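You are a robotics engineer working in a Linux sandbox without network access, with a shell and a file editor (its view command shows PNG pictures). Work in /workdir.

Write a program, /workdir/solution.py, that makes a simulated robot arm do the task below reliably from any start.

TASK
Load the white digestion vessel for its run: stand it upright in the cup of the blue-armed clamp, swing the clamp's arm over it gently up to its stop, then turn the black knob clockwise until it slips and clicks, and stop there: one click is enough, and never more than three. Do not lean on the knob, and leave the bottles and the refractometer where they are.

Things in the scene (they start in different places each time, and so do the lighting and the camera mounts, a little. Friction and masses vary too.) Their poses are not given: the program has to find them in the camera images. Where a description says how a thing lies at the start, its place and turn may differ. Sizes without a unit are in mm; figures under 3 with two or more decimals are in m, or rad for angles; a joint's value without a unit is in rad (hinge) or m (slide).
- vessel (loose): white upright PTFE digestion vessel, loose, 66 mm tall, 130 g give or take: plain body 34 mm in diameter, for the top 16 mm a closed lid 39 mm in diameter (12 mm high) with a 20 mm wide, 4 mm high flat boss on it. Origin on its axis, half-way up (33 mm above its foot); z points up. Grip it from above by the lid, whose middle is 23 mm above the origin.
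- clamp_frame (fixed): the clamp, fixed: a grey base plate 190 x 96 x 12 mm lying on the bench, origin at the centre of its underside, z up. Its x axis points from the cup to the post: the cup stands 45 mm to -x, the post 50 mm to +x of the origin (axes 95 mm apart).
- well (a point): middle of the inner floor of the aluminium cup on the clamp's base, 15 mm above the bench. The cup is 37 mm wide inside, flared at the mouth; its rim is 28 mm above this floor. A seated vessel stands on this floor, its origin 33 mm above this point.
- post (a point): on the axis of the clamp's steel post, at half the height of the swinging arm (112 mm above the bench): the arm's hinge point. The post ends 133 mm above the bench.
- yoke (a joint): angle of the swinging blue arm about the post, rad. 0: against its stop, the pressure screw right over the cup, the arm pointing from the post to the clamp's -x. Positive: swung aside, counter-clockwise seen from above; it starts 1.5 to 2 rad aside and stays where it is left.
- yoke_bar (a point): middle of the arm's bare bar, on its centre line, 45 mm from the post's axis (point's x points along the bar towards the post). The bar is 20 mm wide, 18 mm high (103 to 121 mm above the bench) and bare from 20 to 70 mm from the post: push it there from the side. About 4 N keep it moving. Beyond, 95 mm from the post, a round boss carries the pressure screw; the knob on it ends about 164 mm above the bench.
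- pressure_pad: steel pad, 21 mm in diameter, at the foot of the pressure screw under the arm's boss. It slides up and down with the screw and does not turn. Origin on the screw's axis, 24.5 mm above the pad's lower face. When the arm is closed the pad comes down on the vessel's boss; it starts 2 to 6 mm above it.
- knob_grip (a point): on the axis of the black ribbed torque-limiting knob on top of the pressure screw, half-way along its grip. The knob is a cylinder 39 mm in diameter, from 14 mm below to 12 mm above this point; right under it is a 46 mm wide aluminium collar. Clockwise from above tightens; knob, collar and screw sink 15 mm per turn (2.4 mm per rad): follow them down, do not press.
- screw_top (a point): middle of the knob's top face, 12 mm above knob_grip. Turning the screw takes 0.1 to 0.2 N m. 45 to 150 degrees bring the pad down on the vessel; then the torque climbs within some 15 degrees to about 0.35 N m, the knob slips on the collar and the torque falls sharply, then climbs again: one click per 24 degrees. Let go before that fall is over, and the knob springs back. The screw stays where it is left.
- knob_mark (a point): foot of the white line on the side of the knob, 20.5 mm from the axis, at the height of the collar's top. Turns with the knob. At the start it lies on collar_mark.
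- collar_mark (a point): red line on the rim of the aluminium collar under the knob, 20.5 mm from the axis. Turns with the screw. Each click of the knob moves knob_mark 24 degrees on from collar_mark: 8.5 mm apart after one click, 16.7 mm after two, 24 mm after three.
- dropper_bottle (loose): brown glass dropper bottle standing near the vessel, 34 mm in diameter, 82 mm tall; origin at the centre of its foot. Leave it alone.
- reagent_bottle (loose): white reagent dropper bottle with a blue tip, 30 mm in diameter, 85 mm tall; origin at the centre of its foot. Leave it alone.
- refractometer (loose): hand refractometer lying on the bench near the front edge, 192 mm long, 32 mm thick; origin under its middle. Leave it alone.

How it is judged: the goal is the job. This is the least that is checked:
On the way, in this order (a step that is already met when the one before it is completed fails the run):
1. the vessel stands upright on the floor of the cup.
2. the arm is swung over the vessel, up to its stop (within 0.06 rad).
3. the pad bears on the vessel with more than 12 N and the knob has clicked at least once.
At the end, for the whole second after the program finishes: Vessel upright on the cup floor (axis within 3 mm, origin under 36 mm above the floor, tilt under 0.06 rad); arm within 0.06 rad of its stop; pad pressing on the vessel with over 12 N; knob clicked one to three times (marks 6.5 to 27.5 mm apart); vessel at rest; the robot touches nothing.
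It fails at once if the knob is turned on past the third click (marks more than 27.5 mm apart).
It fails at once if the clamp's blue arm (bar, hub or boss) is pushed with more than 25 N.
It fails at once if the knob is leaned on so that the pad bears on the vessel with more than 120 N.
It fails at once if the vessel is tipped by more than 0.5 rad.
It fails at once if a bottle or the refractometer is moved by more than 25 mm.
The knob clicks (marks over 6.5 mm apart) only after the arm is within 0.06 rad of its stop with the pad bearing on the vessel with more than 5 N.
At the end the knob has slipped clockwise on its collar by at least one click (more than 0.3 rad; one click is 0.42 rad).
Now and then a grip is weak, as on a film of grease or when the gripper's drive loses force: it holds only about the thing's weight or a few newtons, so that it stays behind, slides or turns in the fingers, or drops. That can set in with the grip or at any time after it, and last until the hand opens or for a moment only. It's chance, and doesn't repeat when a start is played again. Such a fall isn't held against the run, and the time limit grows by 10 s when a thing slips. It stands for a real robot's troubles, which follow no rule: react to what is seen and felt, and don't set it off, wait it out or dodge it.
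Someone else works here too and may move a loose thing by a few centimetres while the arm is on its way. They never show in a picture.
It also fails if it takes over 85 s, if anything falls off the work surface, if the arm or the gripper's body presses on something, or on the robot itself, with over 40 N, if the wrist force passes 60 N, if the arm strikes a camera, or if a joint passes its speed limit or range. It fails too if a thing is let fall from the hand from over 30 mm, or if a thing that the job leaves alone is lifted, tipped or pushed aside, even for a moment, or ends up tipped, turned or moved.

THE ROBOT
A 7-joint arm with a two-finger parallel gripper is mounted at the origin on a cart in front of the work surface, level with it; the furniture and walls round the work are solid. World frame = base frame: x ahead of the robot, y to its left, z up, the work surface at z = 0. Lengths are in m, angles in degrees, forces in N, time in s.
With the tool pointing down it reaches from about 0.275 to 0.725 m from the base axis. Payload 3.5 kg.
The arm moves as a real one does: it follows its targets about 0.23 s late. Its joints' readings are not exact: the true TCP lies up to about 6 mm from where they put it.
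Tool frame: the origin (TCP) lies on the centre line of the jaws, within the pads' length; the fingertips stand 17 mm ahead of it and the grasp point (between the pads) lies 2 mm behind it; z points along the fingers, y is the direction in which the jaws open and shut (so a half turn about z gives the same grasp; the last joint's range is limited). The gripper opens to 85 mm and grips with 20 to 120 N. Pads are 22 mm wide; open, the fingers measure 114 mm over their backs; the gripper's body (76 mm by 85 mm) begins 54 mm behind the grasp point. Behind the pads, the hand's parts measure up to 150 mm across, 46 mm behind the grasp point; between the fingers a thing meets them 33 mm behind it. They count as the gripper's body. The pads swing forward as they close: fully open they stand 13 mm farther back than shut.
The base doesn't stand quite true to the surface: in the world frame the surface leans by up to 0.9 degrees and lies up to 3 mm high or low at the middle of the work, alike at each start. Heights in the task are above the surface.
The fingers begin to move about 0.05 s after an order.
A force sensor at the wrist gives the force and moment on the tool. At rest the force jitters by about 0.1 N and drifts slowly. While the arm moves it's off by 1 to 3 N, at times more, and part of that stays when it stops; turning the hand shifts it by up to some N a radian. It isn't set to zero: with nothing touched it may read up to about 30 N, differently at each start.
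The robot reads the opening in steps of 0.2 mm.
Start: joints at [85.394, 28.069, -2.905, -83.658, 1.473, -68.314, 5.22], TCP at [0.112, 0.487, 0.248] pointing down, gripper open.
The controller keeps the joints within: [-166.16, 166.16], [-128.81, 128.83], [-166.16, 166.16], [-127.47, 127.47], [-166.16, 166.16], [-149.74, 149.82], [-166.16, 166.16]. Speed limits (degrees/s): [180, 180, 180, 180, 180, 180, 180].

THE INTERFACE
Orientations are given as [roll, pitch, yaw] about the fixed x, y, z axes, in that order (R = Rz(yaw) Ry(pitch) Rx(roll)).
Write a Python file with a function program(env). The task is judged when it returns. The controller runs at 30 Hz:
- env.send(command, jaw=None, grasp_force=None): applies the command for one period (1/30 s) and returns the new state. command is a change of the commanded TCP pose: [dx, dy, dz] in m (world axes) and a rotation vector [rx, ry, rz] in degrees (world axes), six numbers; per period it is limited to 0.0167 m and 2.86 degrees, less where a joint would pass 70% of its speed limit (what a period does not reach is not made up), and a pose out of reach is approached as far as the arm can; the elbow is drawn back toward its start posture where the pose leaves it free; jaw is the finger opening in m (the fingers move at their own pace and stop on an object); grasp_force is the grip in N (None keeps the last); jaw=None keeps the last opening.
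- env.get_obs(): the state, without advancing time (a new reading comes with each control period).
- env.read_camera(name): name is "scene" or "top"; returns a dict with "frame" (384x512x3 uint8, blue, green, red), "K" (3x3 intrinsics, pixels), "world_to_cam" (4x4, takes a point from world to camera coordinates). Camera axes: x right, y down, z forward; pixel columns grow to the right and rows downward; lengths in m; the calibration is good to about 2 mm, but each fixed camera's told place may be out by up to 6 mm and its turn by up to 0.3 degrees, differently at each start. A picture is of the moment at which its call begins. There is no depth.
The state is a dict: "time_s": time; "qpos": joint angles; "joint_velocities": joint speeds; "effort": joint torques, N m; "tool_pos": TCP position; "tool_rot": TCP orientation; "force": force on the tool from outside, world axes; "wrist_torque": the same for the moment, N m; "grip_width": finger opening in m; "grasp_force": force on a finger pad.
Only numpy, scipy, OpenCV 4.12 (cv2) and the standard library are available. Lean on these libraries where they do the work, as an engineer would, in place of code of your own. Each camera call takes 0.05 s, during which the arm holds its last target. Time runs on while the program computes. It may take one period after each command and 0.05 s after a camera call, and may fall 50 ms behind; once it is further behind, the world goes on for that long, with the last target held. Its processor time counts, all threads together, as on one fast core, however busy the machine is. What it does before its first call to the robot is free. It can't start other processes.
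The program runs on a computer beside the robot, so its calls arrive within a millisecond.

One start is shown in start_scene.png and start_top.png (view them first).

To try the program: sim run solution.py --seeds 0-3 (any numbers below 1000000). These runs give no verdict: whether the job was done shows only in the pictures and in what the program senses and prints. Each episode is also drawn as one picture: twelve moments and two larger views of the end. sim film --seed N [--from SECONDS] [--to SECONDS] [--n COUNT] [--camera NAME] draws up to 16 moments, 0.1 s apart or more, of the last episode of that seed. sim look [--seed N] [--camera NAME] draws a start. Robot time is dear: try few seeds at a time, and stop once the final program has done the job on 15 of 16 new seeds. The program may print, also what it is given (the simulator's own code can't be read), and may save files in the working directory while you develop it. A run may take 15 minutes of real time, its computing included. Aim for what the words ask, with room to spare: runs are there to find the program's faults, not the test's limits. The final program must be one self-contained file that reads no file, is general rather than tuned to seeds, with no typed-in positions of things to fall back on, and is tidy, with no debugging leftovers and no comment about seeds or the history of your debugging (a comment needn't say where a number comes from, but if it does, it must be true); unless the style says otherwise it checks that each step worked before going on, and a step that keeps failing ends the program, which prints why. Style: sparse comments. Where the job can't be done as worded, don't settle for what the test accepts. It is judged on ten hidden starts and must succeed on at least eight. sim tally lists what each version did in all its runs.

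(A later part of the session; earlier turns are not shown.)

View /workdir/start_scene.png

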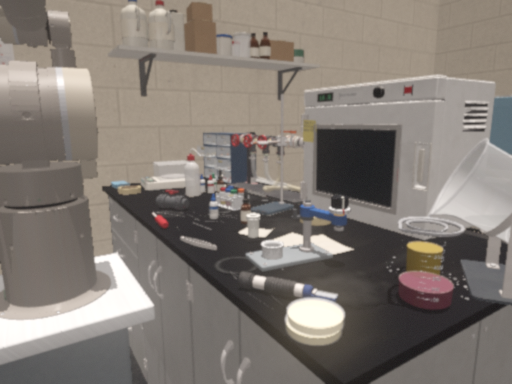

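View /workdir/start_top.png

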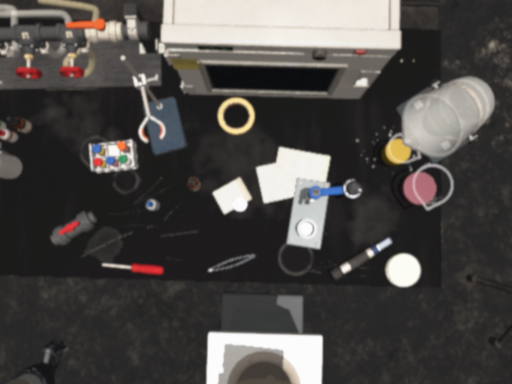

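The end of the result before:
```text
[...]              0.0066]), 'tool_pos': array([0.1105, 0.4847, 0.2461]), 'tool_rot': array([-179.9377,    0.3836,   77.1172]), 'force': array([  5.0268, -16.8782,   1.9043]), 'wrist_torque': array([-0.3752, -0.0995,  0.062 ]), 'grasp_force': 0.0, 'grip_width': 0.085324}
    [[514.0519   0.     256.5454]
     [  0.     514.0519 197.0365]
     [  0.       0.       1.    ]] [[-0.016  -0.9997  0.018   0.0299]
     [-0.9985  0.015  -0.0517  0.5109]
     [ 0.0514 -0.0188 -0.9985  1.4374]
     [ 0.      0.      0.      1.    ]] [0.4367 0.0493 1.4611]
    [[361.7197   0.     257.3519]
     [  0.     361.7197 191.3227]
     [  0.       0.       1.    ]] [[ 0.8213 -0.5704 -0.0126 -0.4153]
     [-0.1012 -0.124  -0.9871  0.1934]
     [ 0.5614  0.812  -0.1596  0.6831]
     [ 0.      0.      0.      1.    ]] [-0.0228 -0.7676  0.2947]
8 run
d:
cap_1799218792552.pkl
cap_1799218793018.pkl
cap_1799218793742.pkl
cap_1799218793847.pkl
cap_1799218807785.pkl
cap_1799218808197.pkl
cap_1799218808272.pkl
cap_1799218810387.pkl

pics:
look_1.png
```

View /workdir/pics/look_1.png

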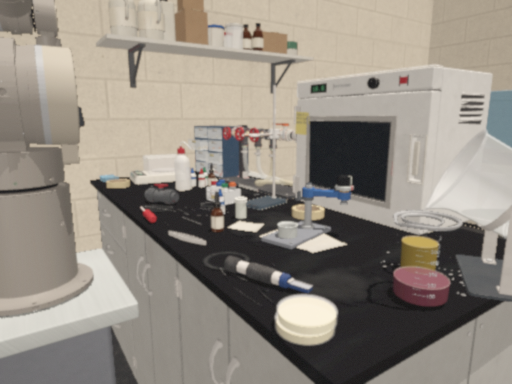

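```bash
cd /workdir; cd d; i=0; for n in 793018 792552 793847 793742 807785 808272 808197 810387; do mv cap_1799218$n.pkl s$i.pkl; i=$((i+1)); done; cd ..
cat > v.py <<'E'
import pickle,cv2,numpy as np
T=[];S=[]
for i in range(8):
    d=pickle.load(open(f'd/s{i}.pkl','rb'))
    f=[c['frame'].astype(float) for c in d['top']]
    print(np.std(f[0]-f[1]), f[0].mean())
    T.append(cv2.resize(d['top'][0]['frame'][130:290,150:390],None,fx=4,fy=4,interpolation=cv2.INTER_CUBIC))
    S.append(cv2.resize(d['scene'][0]['frame'][165:295,180:372],None,fx=5,fy=5,interpolation=cv2.INTER_CUBIC))
for k in range(2):
  for n,A in (('T',T),('S',S)):
    A=A[4*k:]
    cv2.imwrite(f'd/{n}{k}.png',np.vstack([np.hstack(A[:2]),np.hstack(A[2:4])]))
E
python3 v.py
```

View /workdir/d/T0.png

View /workdir/d/T1.png

View /workdir/d/S0.png

View /workdir/d/S1.png

```text
0.7154073994944018 79.08711242675781
0.7396598767520973 73.2874026828342
0.7406069725744486 72.87643263075087
0.7206370226430417 76.42260403103299
0.7150311893720472 80.02182854546442
0.7141338765061354 78.20227559407552
0.677593987246205 82.98639424641927
0.7351444849603382 75.11357116699219
```

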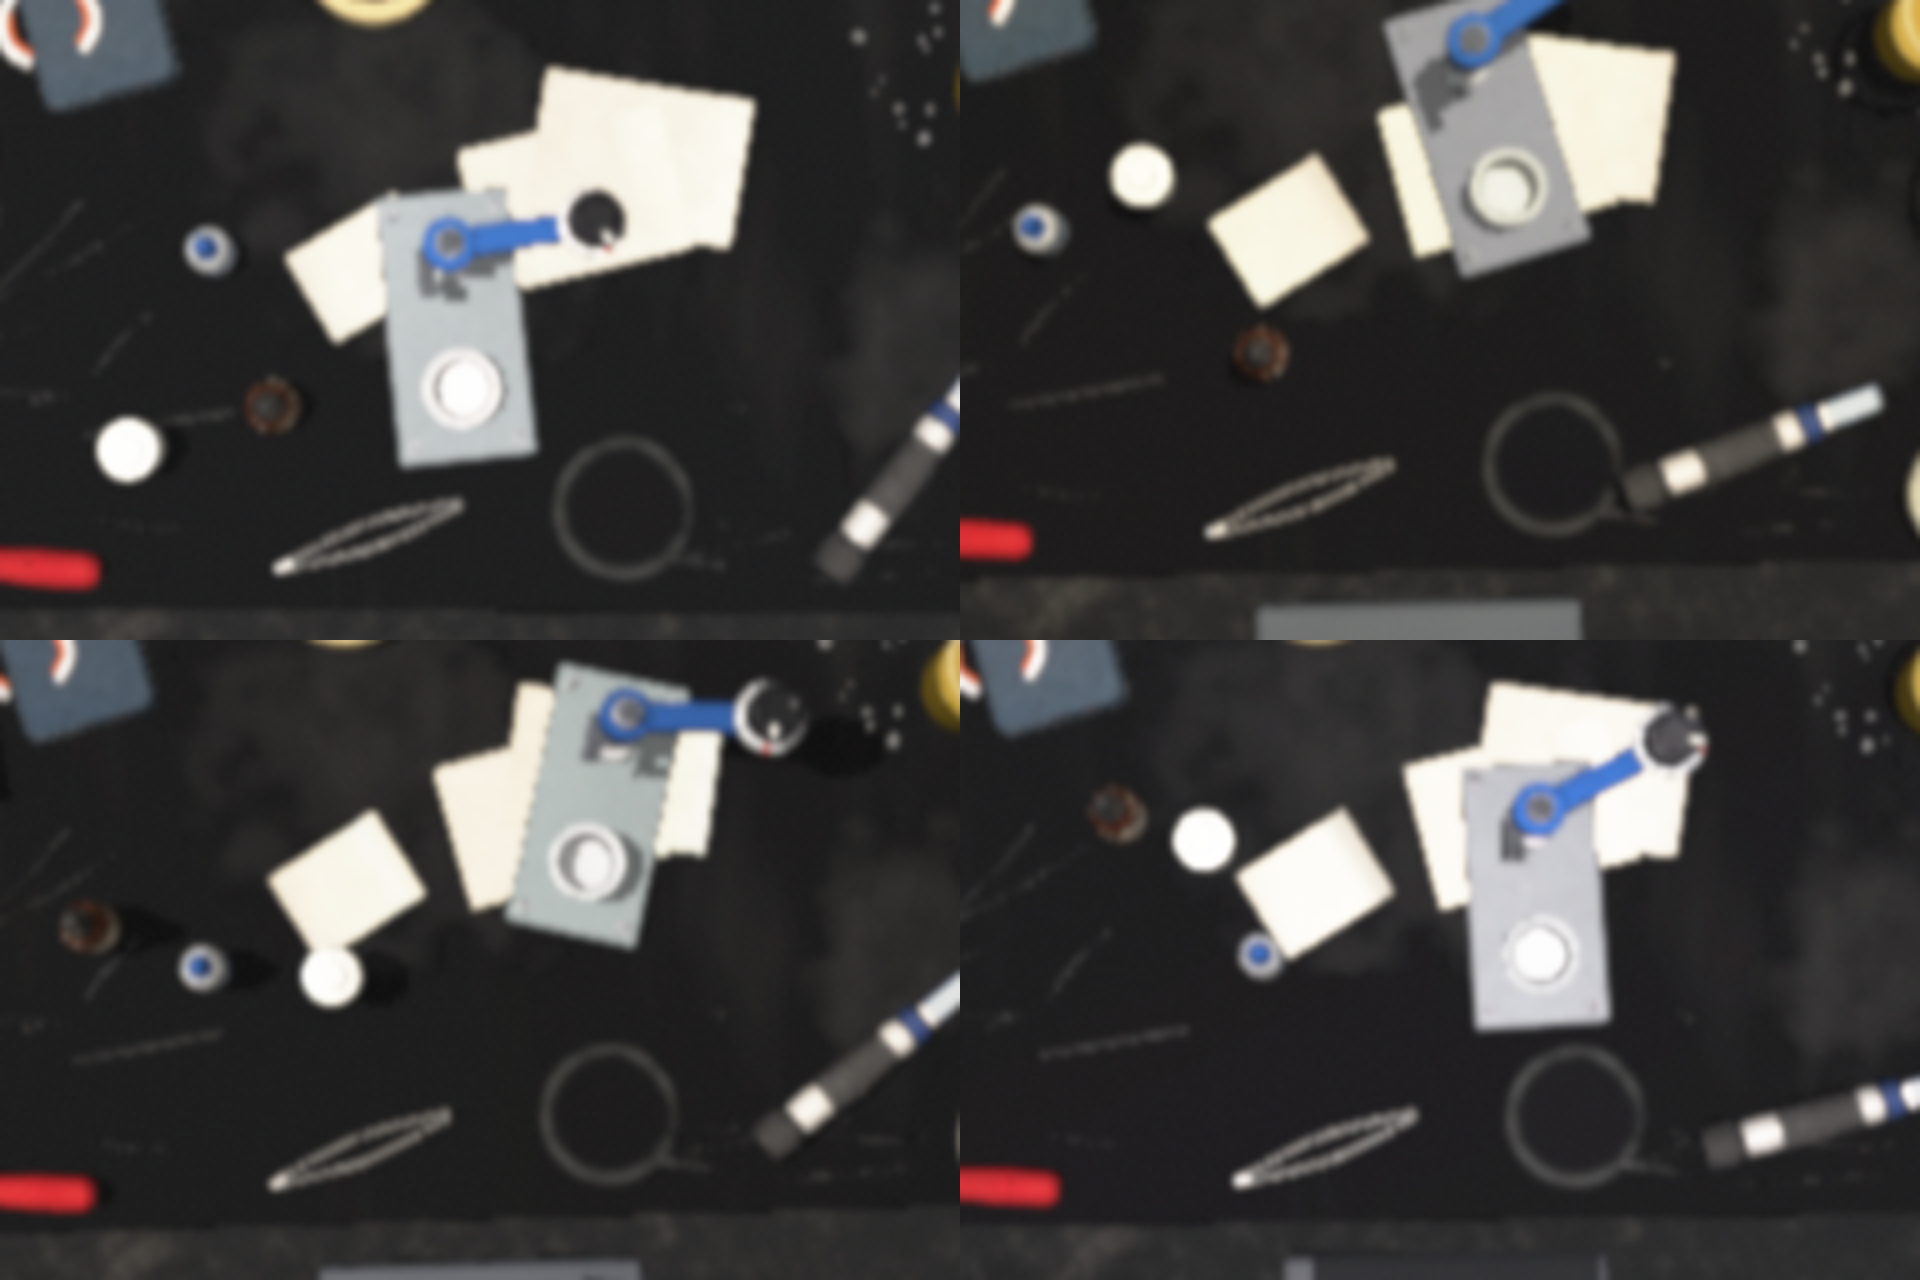

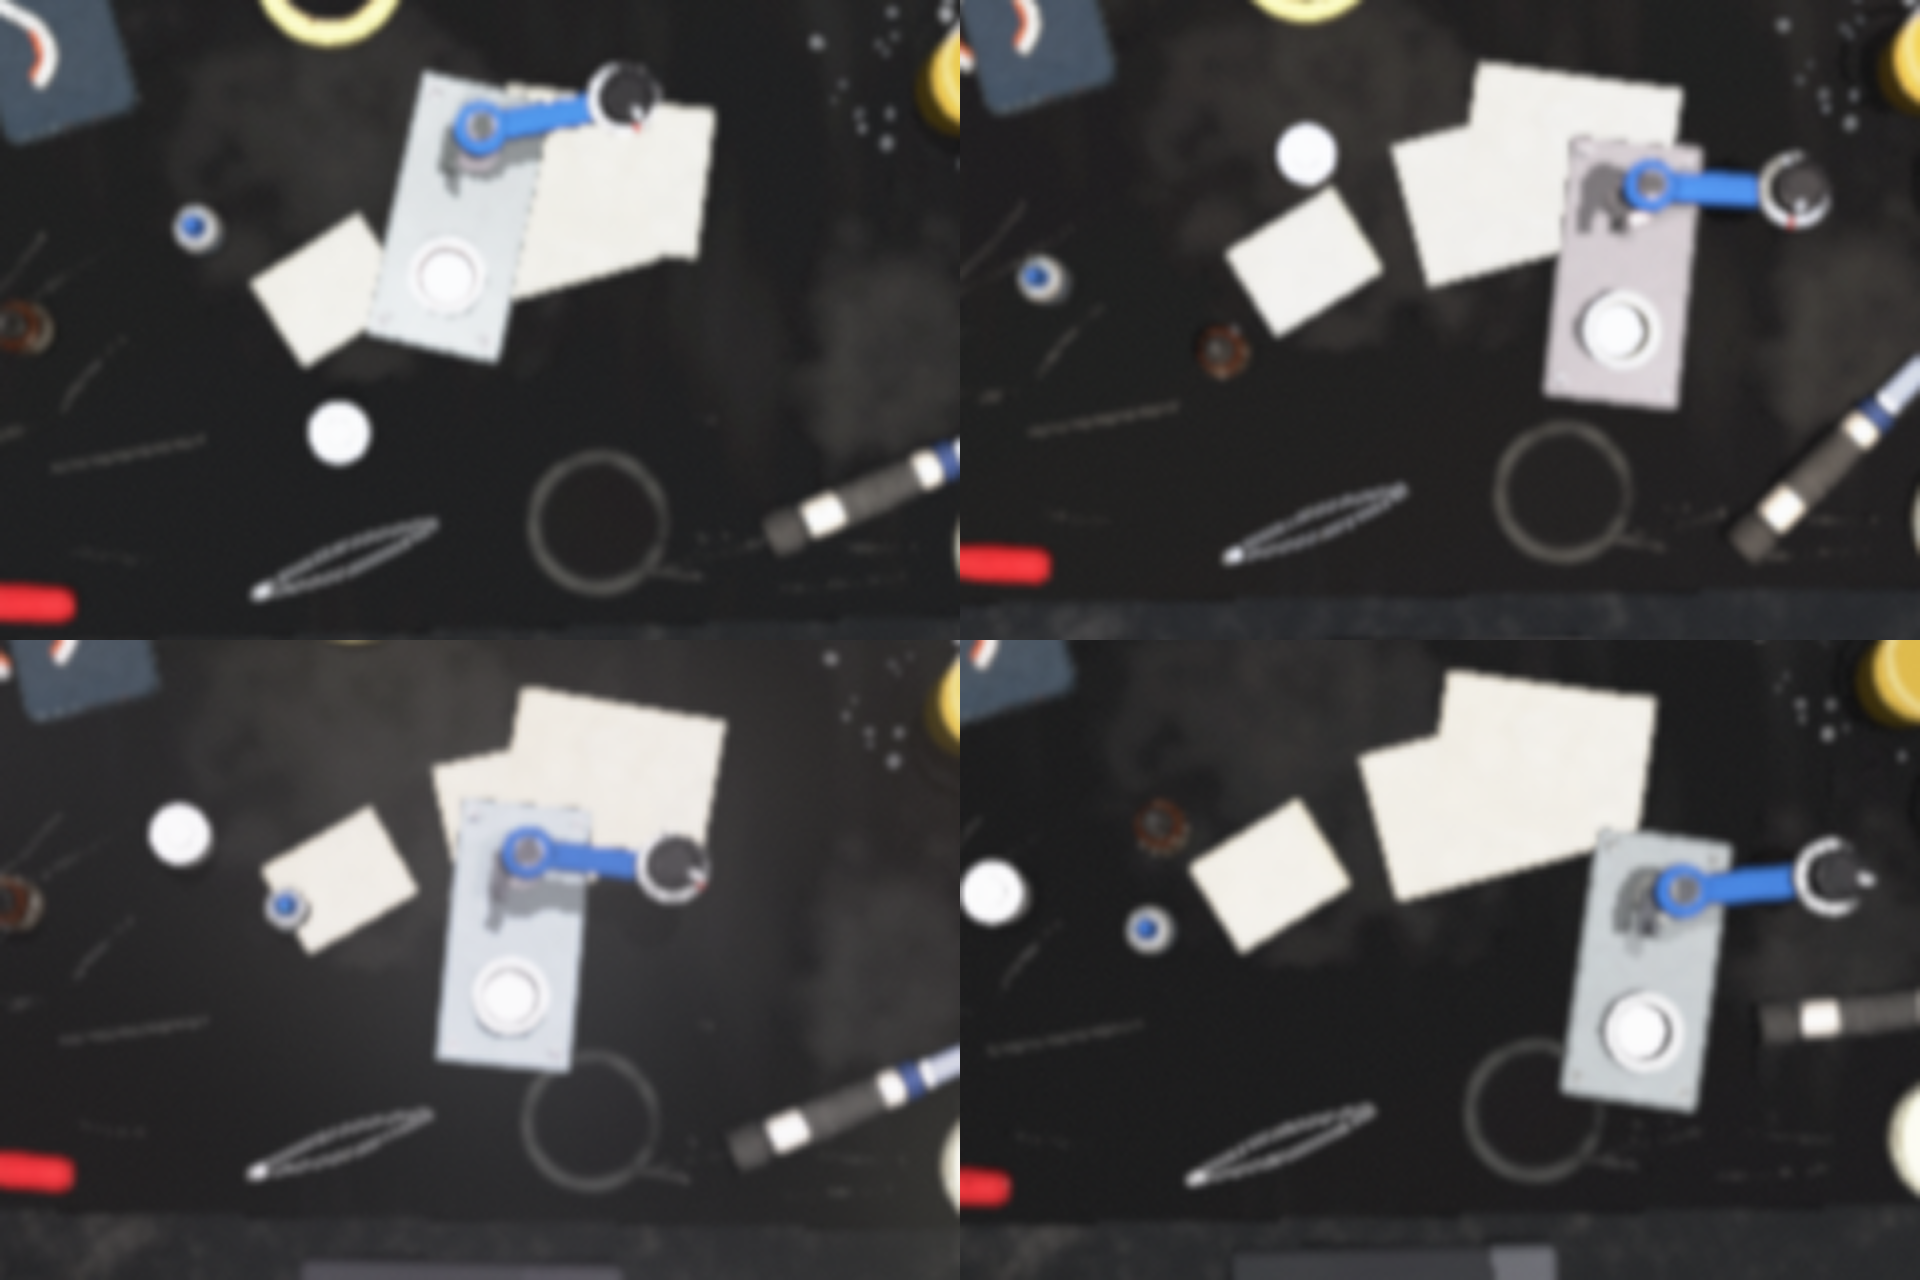

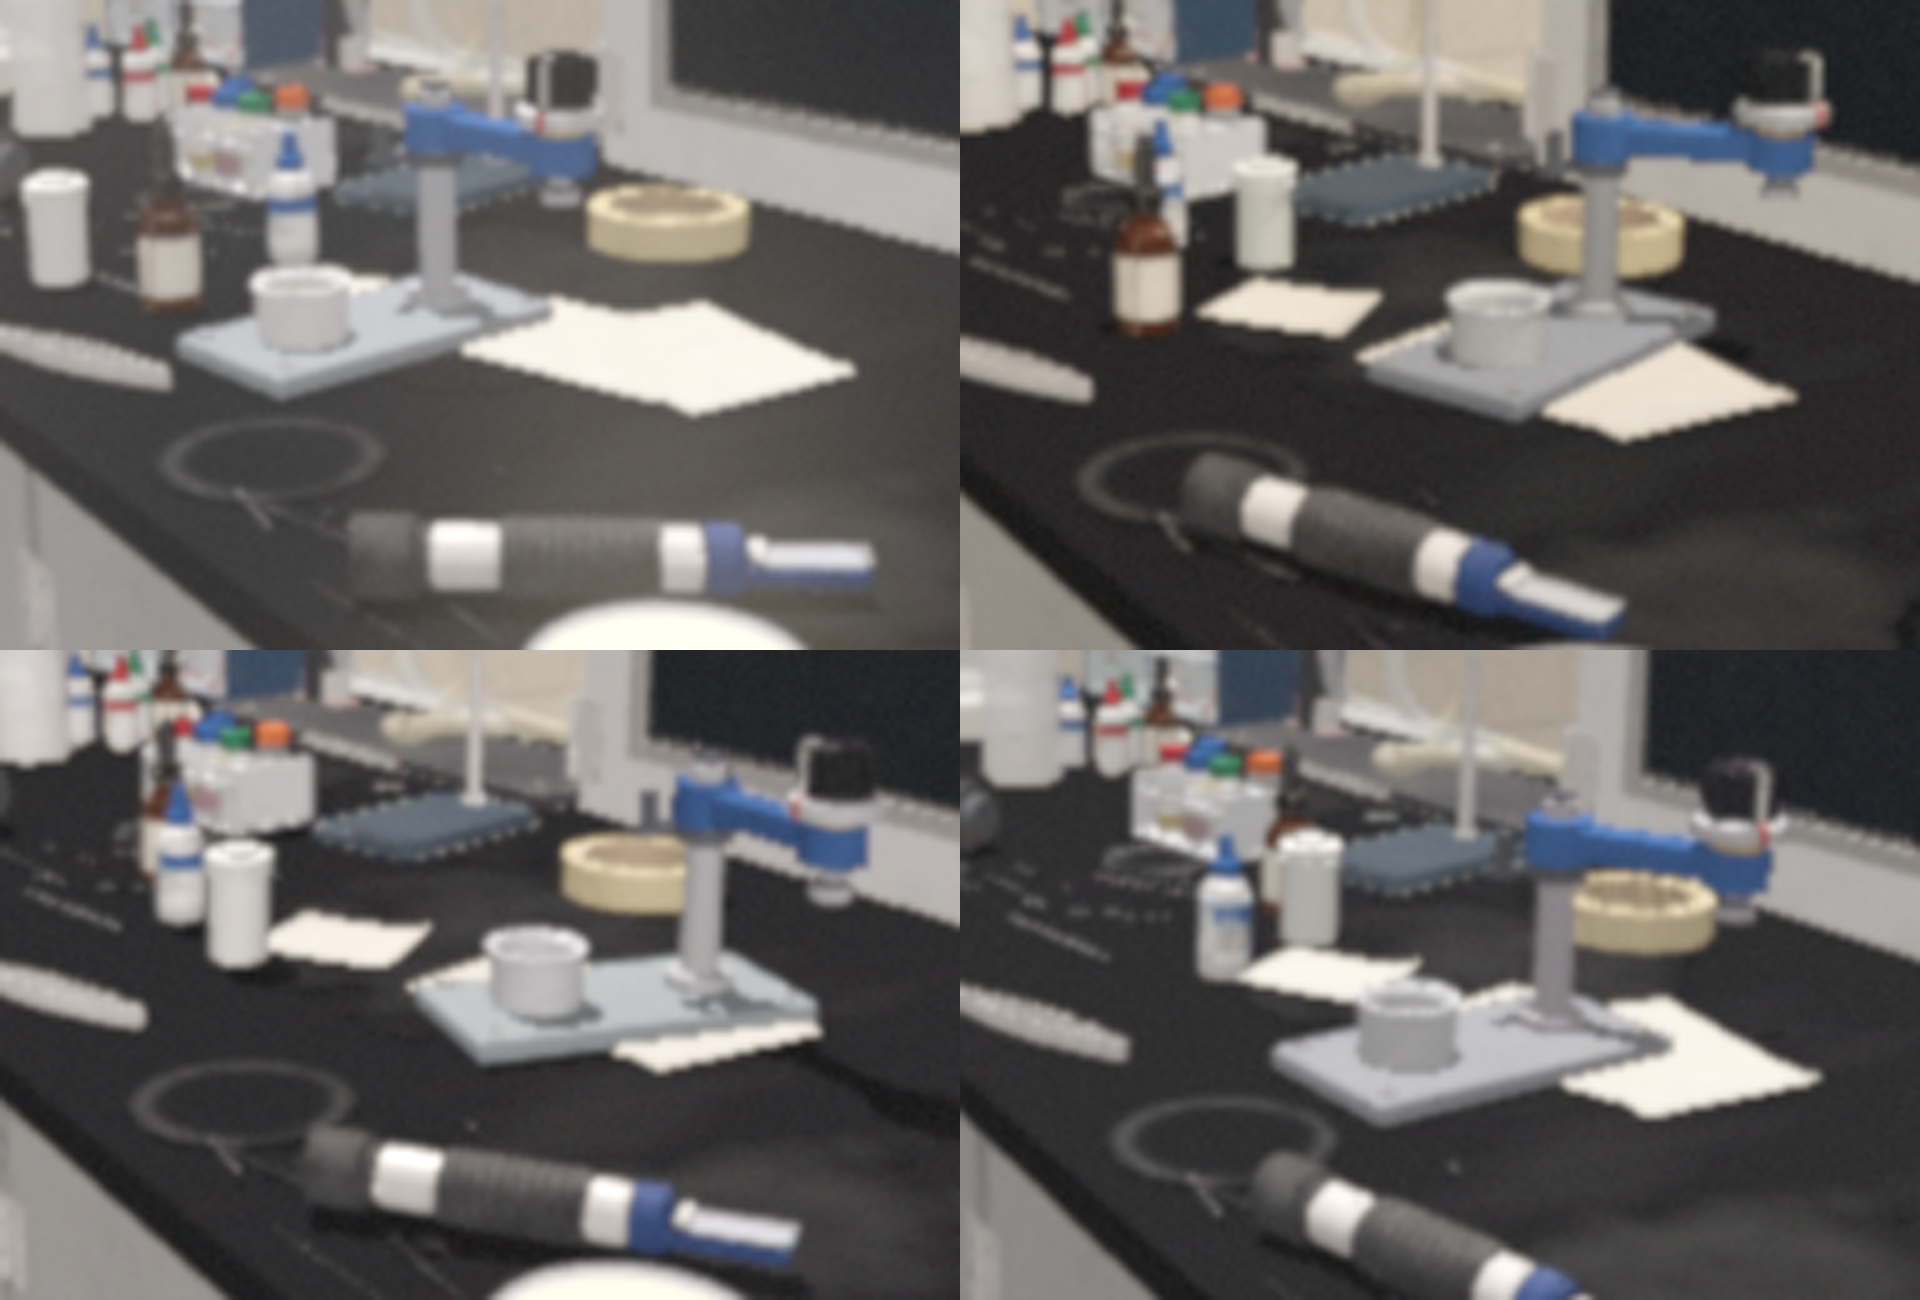

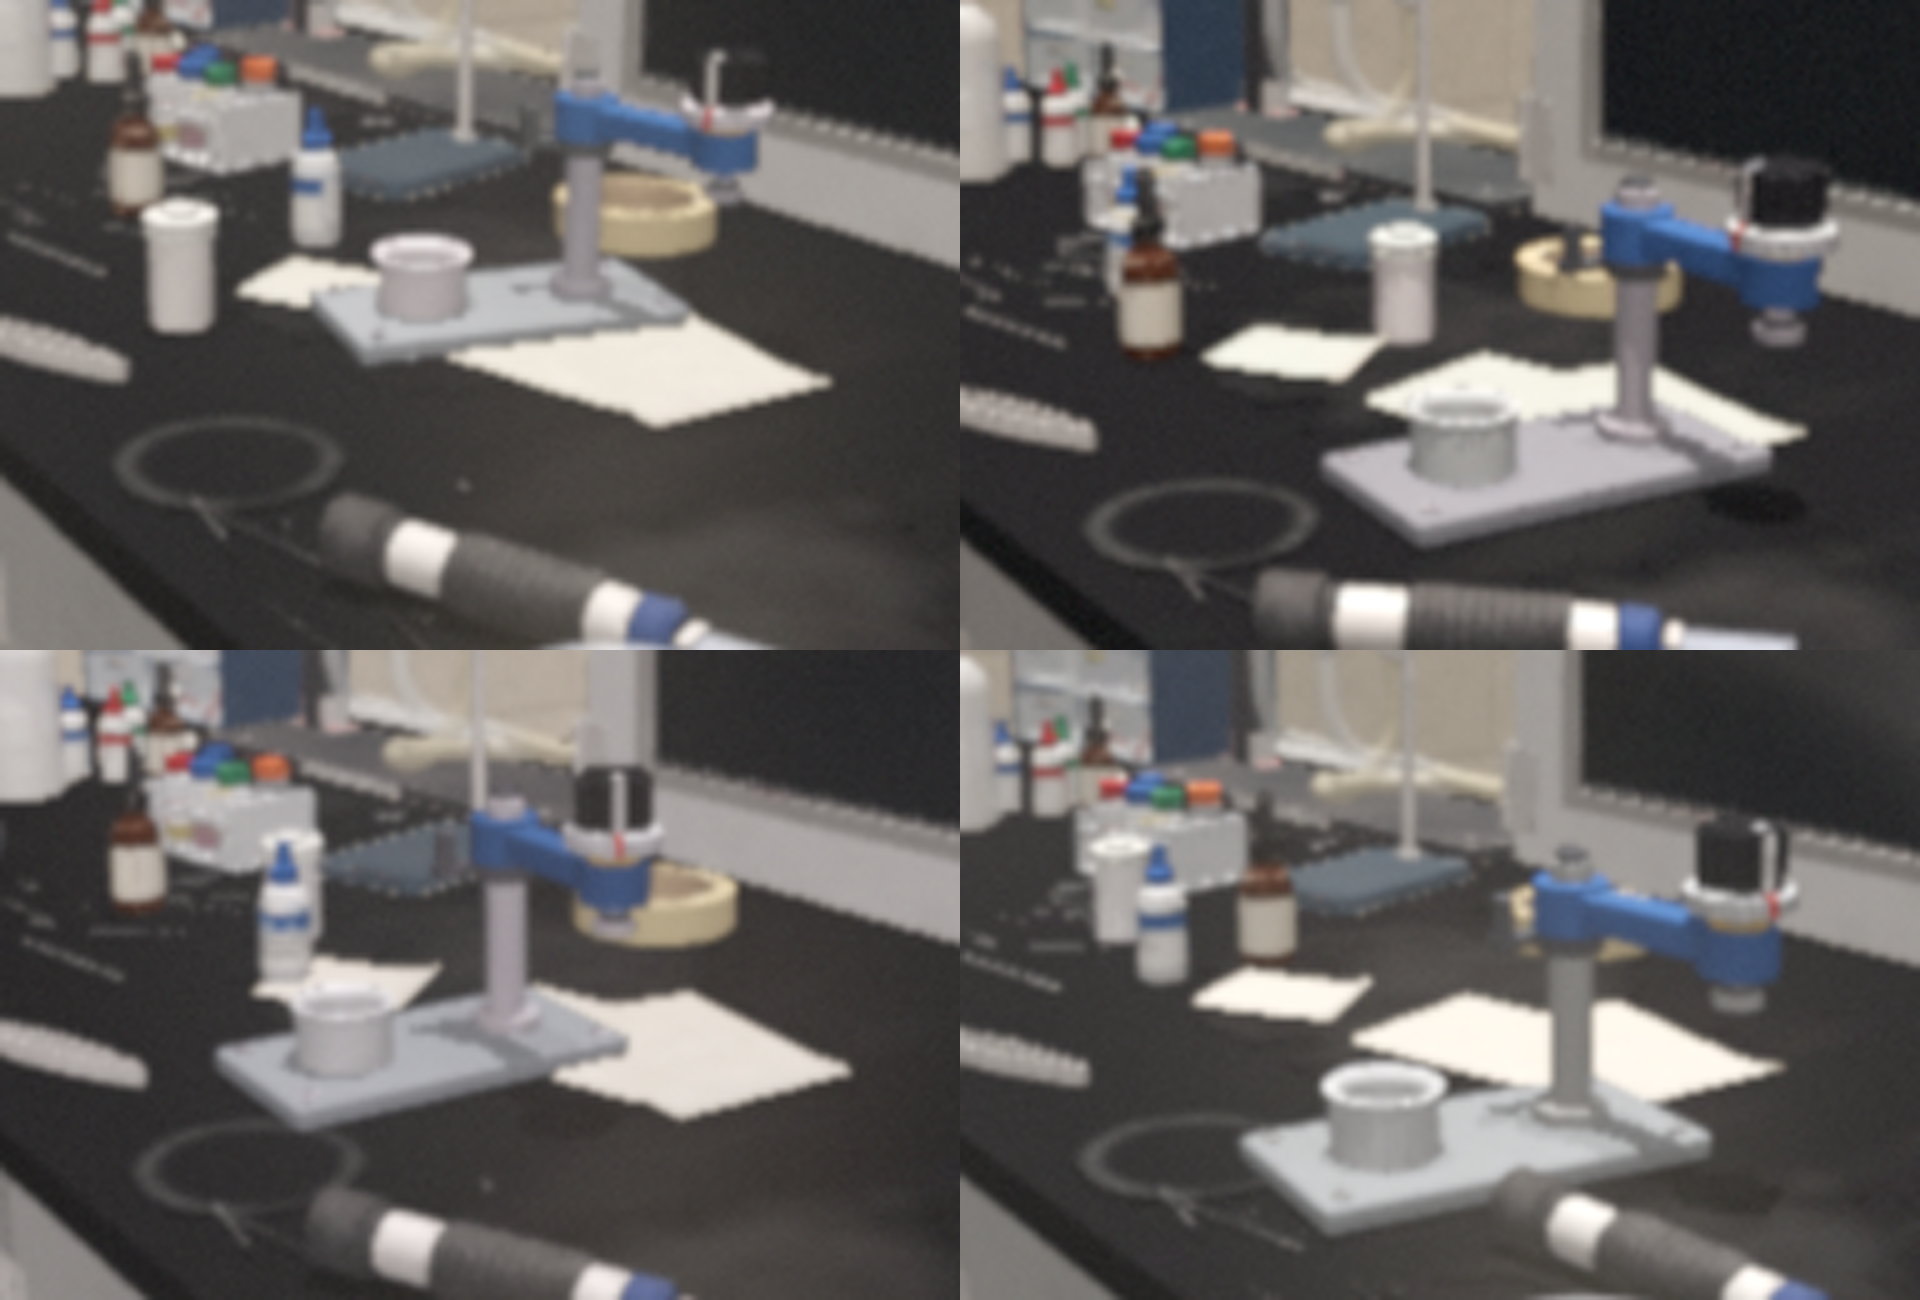

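```bash
cd /workdir; time sim look --seed 10 --camera top; ls pics; mkdir -p L; for s in $(seq 10 69); do f=$(sim look --seed $s --camera top | awk '{print $2}'); cp $f L/t$s.png; done; python3 - <<'E'
import cv2,numpy as np
for k in range(2):
    A=[]
    for s in range(10+30*k,40+30*k):
        im=cv2.resize(cv2.imread(f'L/t{s}.png')[115:285,125:385],None,fx=1.5,fy=1.5,interpolation=cv2.INTER_CUBIC)
        cv2.putText(im,str(s),(5,245),0,.6,(0,255,0),2);A.append(im)
    cv2.imwrite(f'd/M{k}.png',np.vstack([np.hstack(A[i:i+5]) for i in range(0,30,5)]))
E
```

View /workdir/d/M0.png

View /workdir/d/M1.png

```text
picture: /workdir/pics/look_2.png
look_1.png
look_2.png

real	0m4.581s
user	0m0.045s
sys	0m0.009s
```

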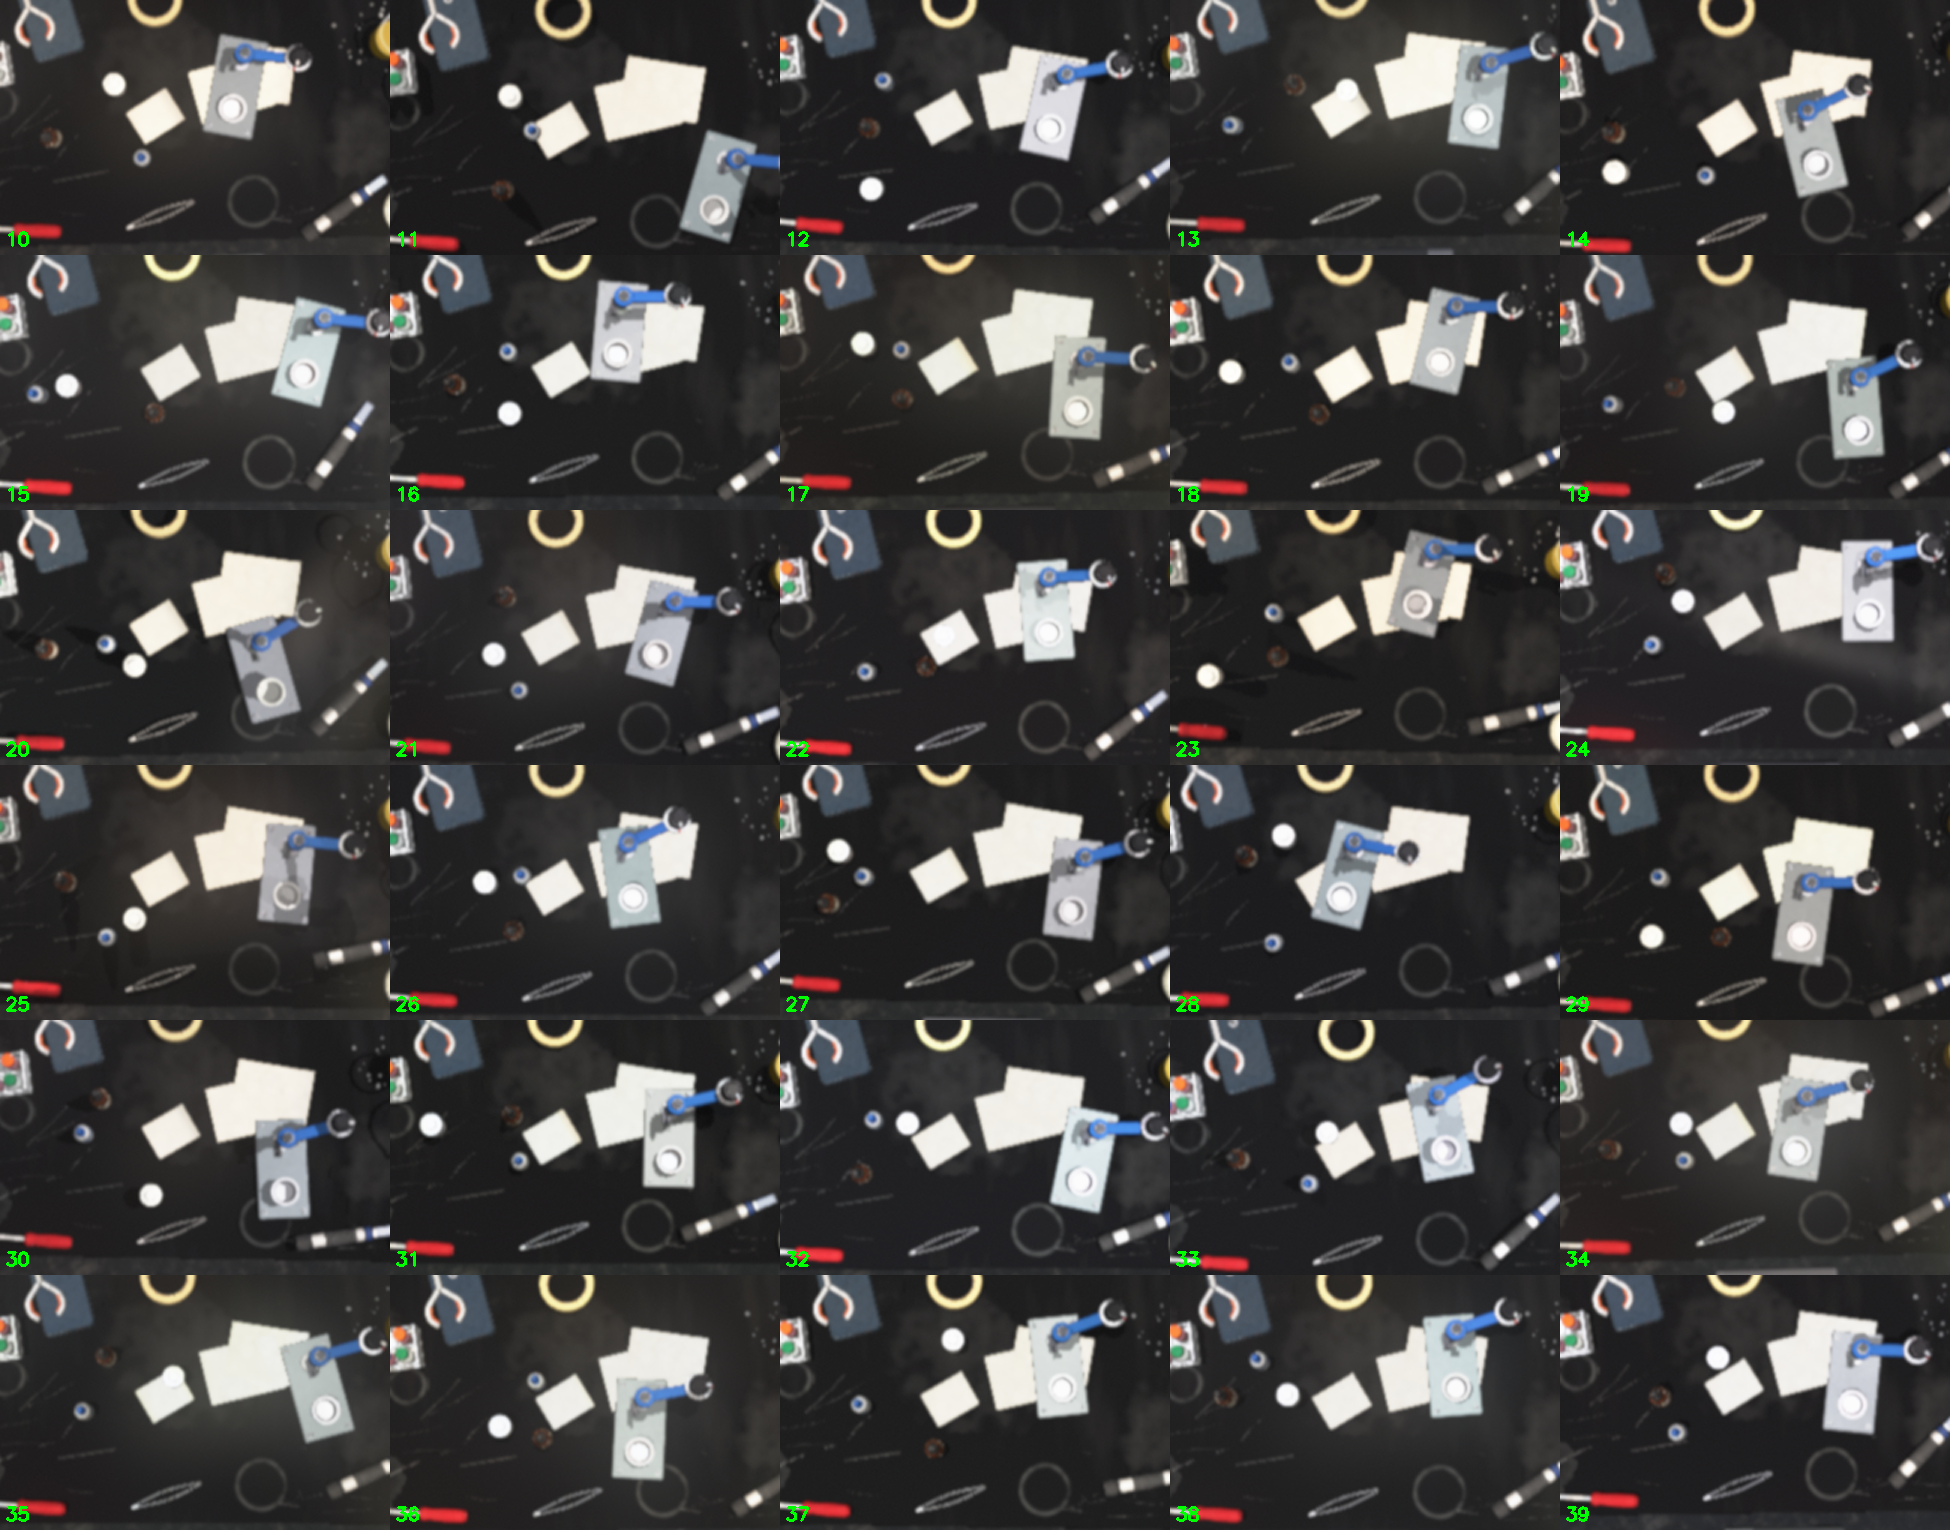

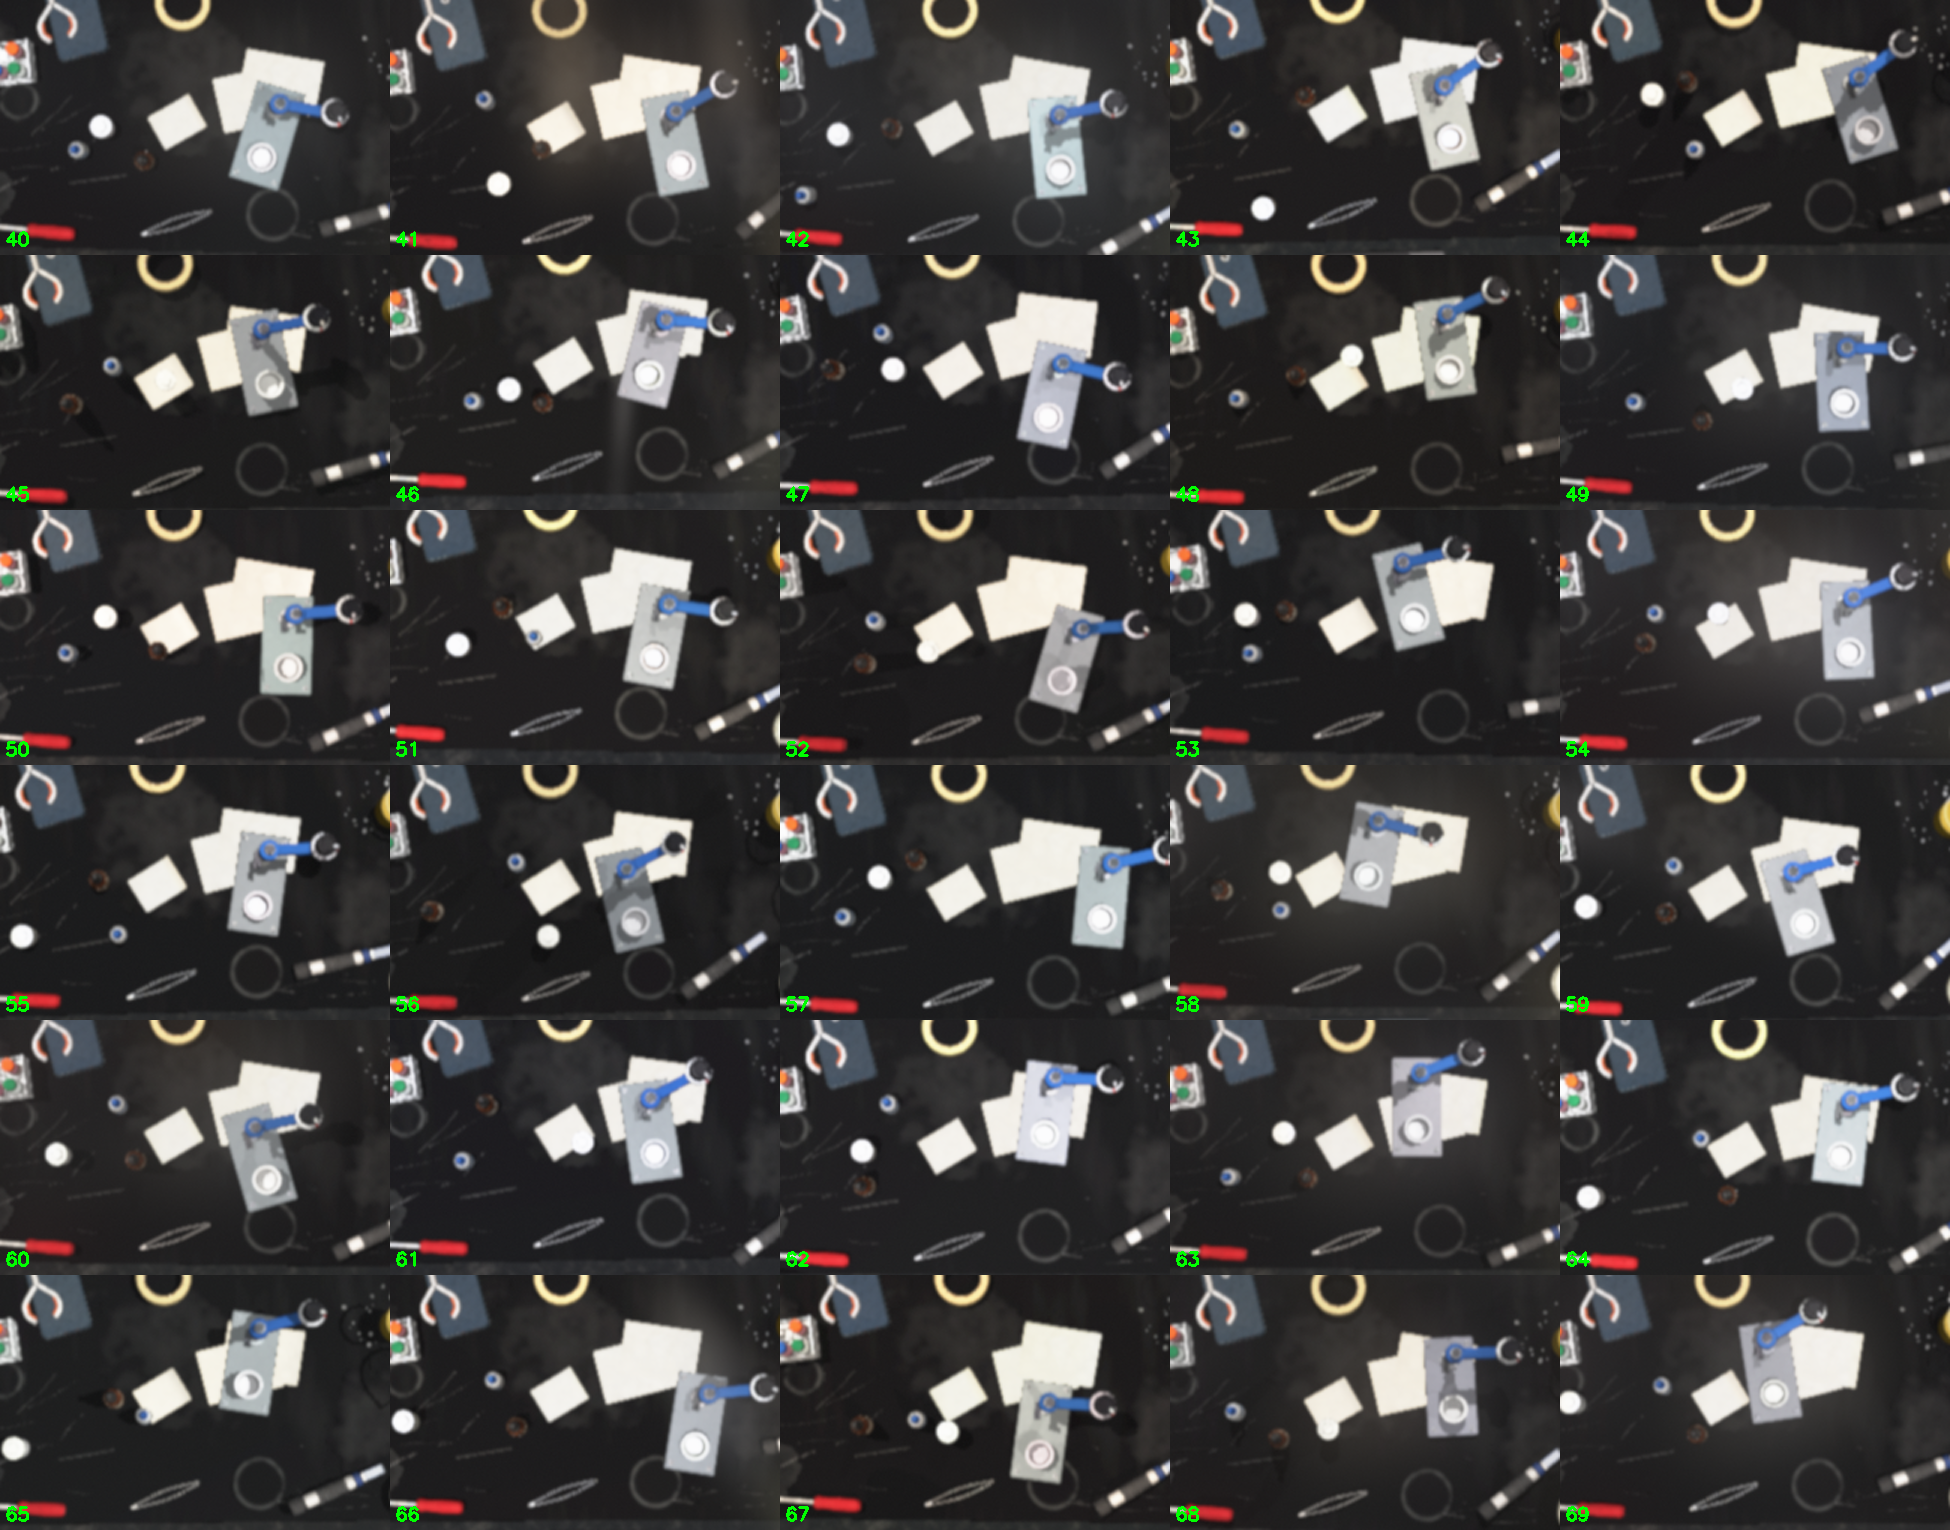

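```bash
cd /workdir; python3 - <<'E'
import cv2,numpy as np
A=[];B=[];C=[]
for s in (13,22,35,45,49,52,61,68):
    im=cv2.imread(f'L/t{s}.png')[172:222,208:258].astype(np.float32)
    r=lambda x:cv2.resize(np.clip(x,0,255).astype(np.uint8),None,fx=4.8,fy=4.8,interpolation=cv2.INTER_NEAREST)
    A.append(r((im-200)*4.6)); B.append(r(np.repeat(((im[...,0]-im[...,2])*8+200)[...,None],3,2)))
cv2.imwrite('d/a.png',np.vstack([np.hstack(A),np.hstack(B)]))
E
```

View /workdir/d/a.png

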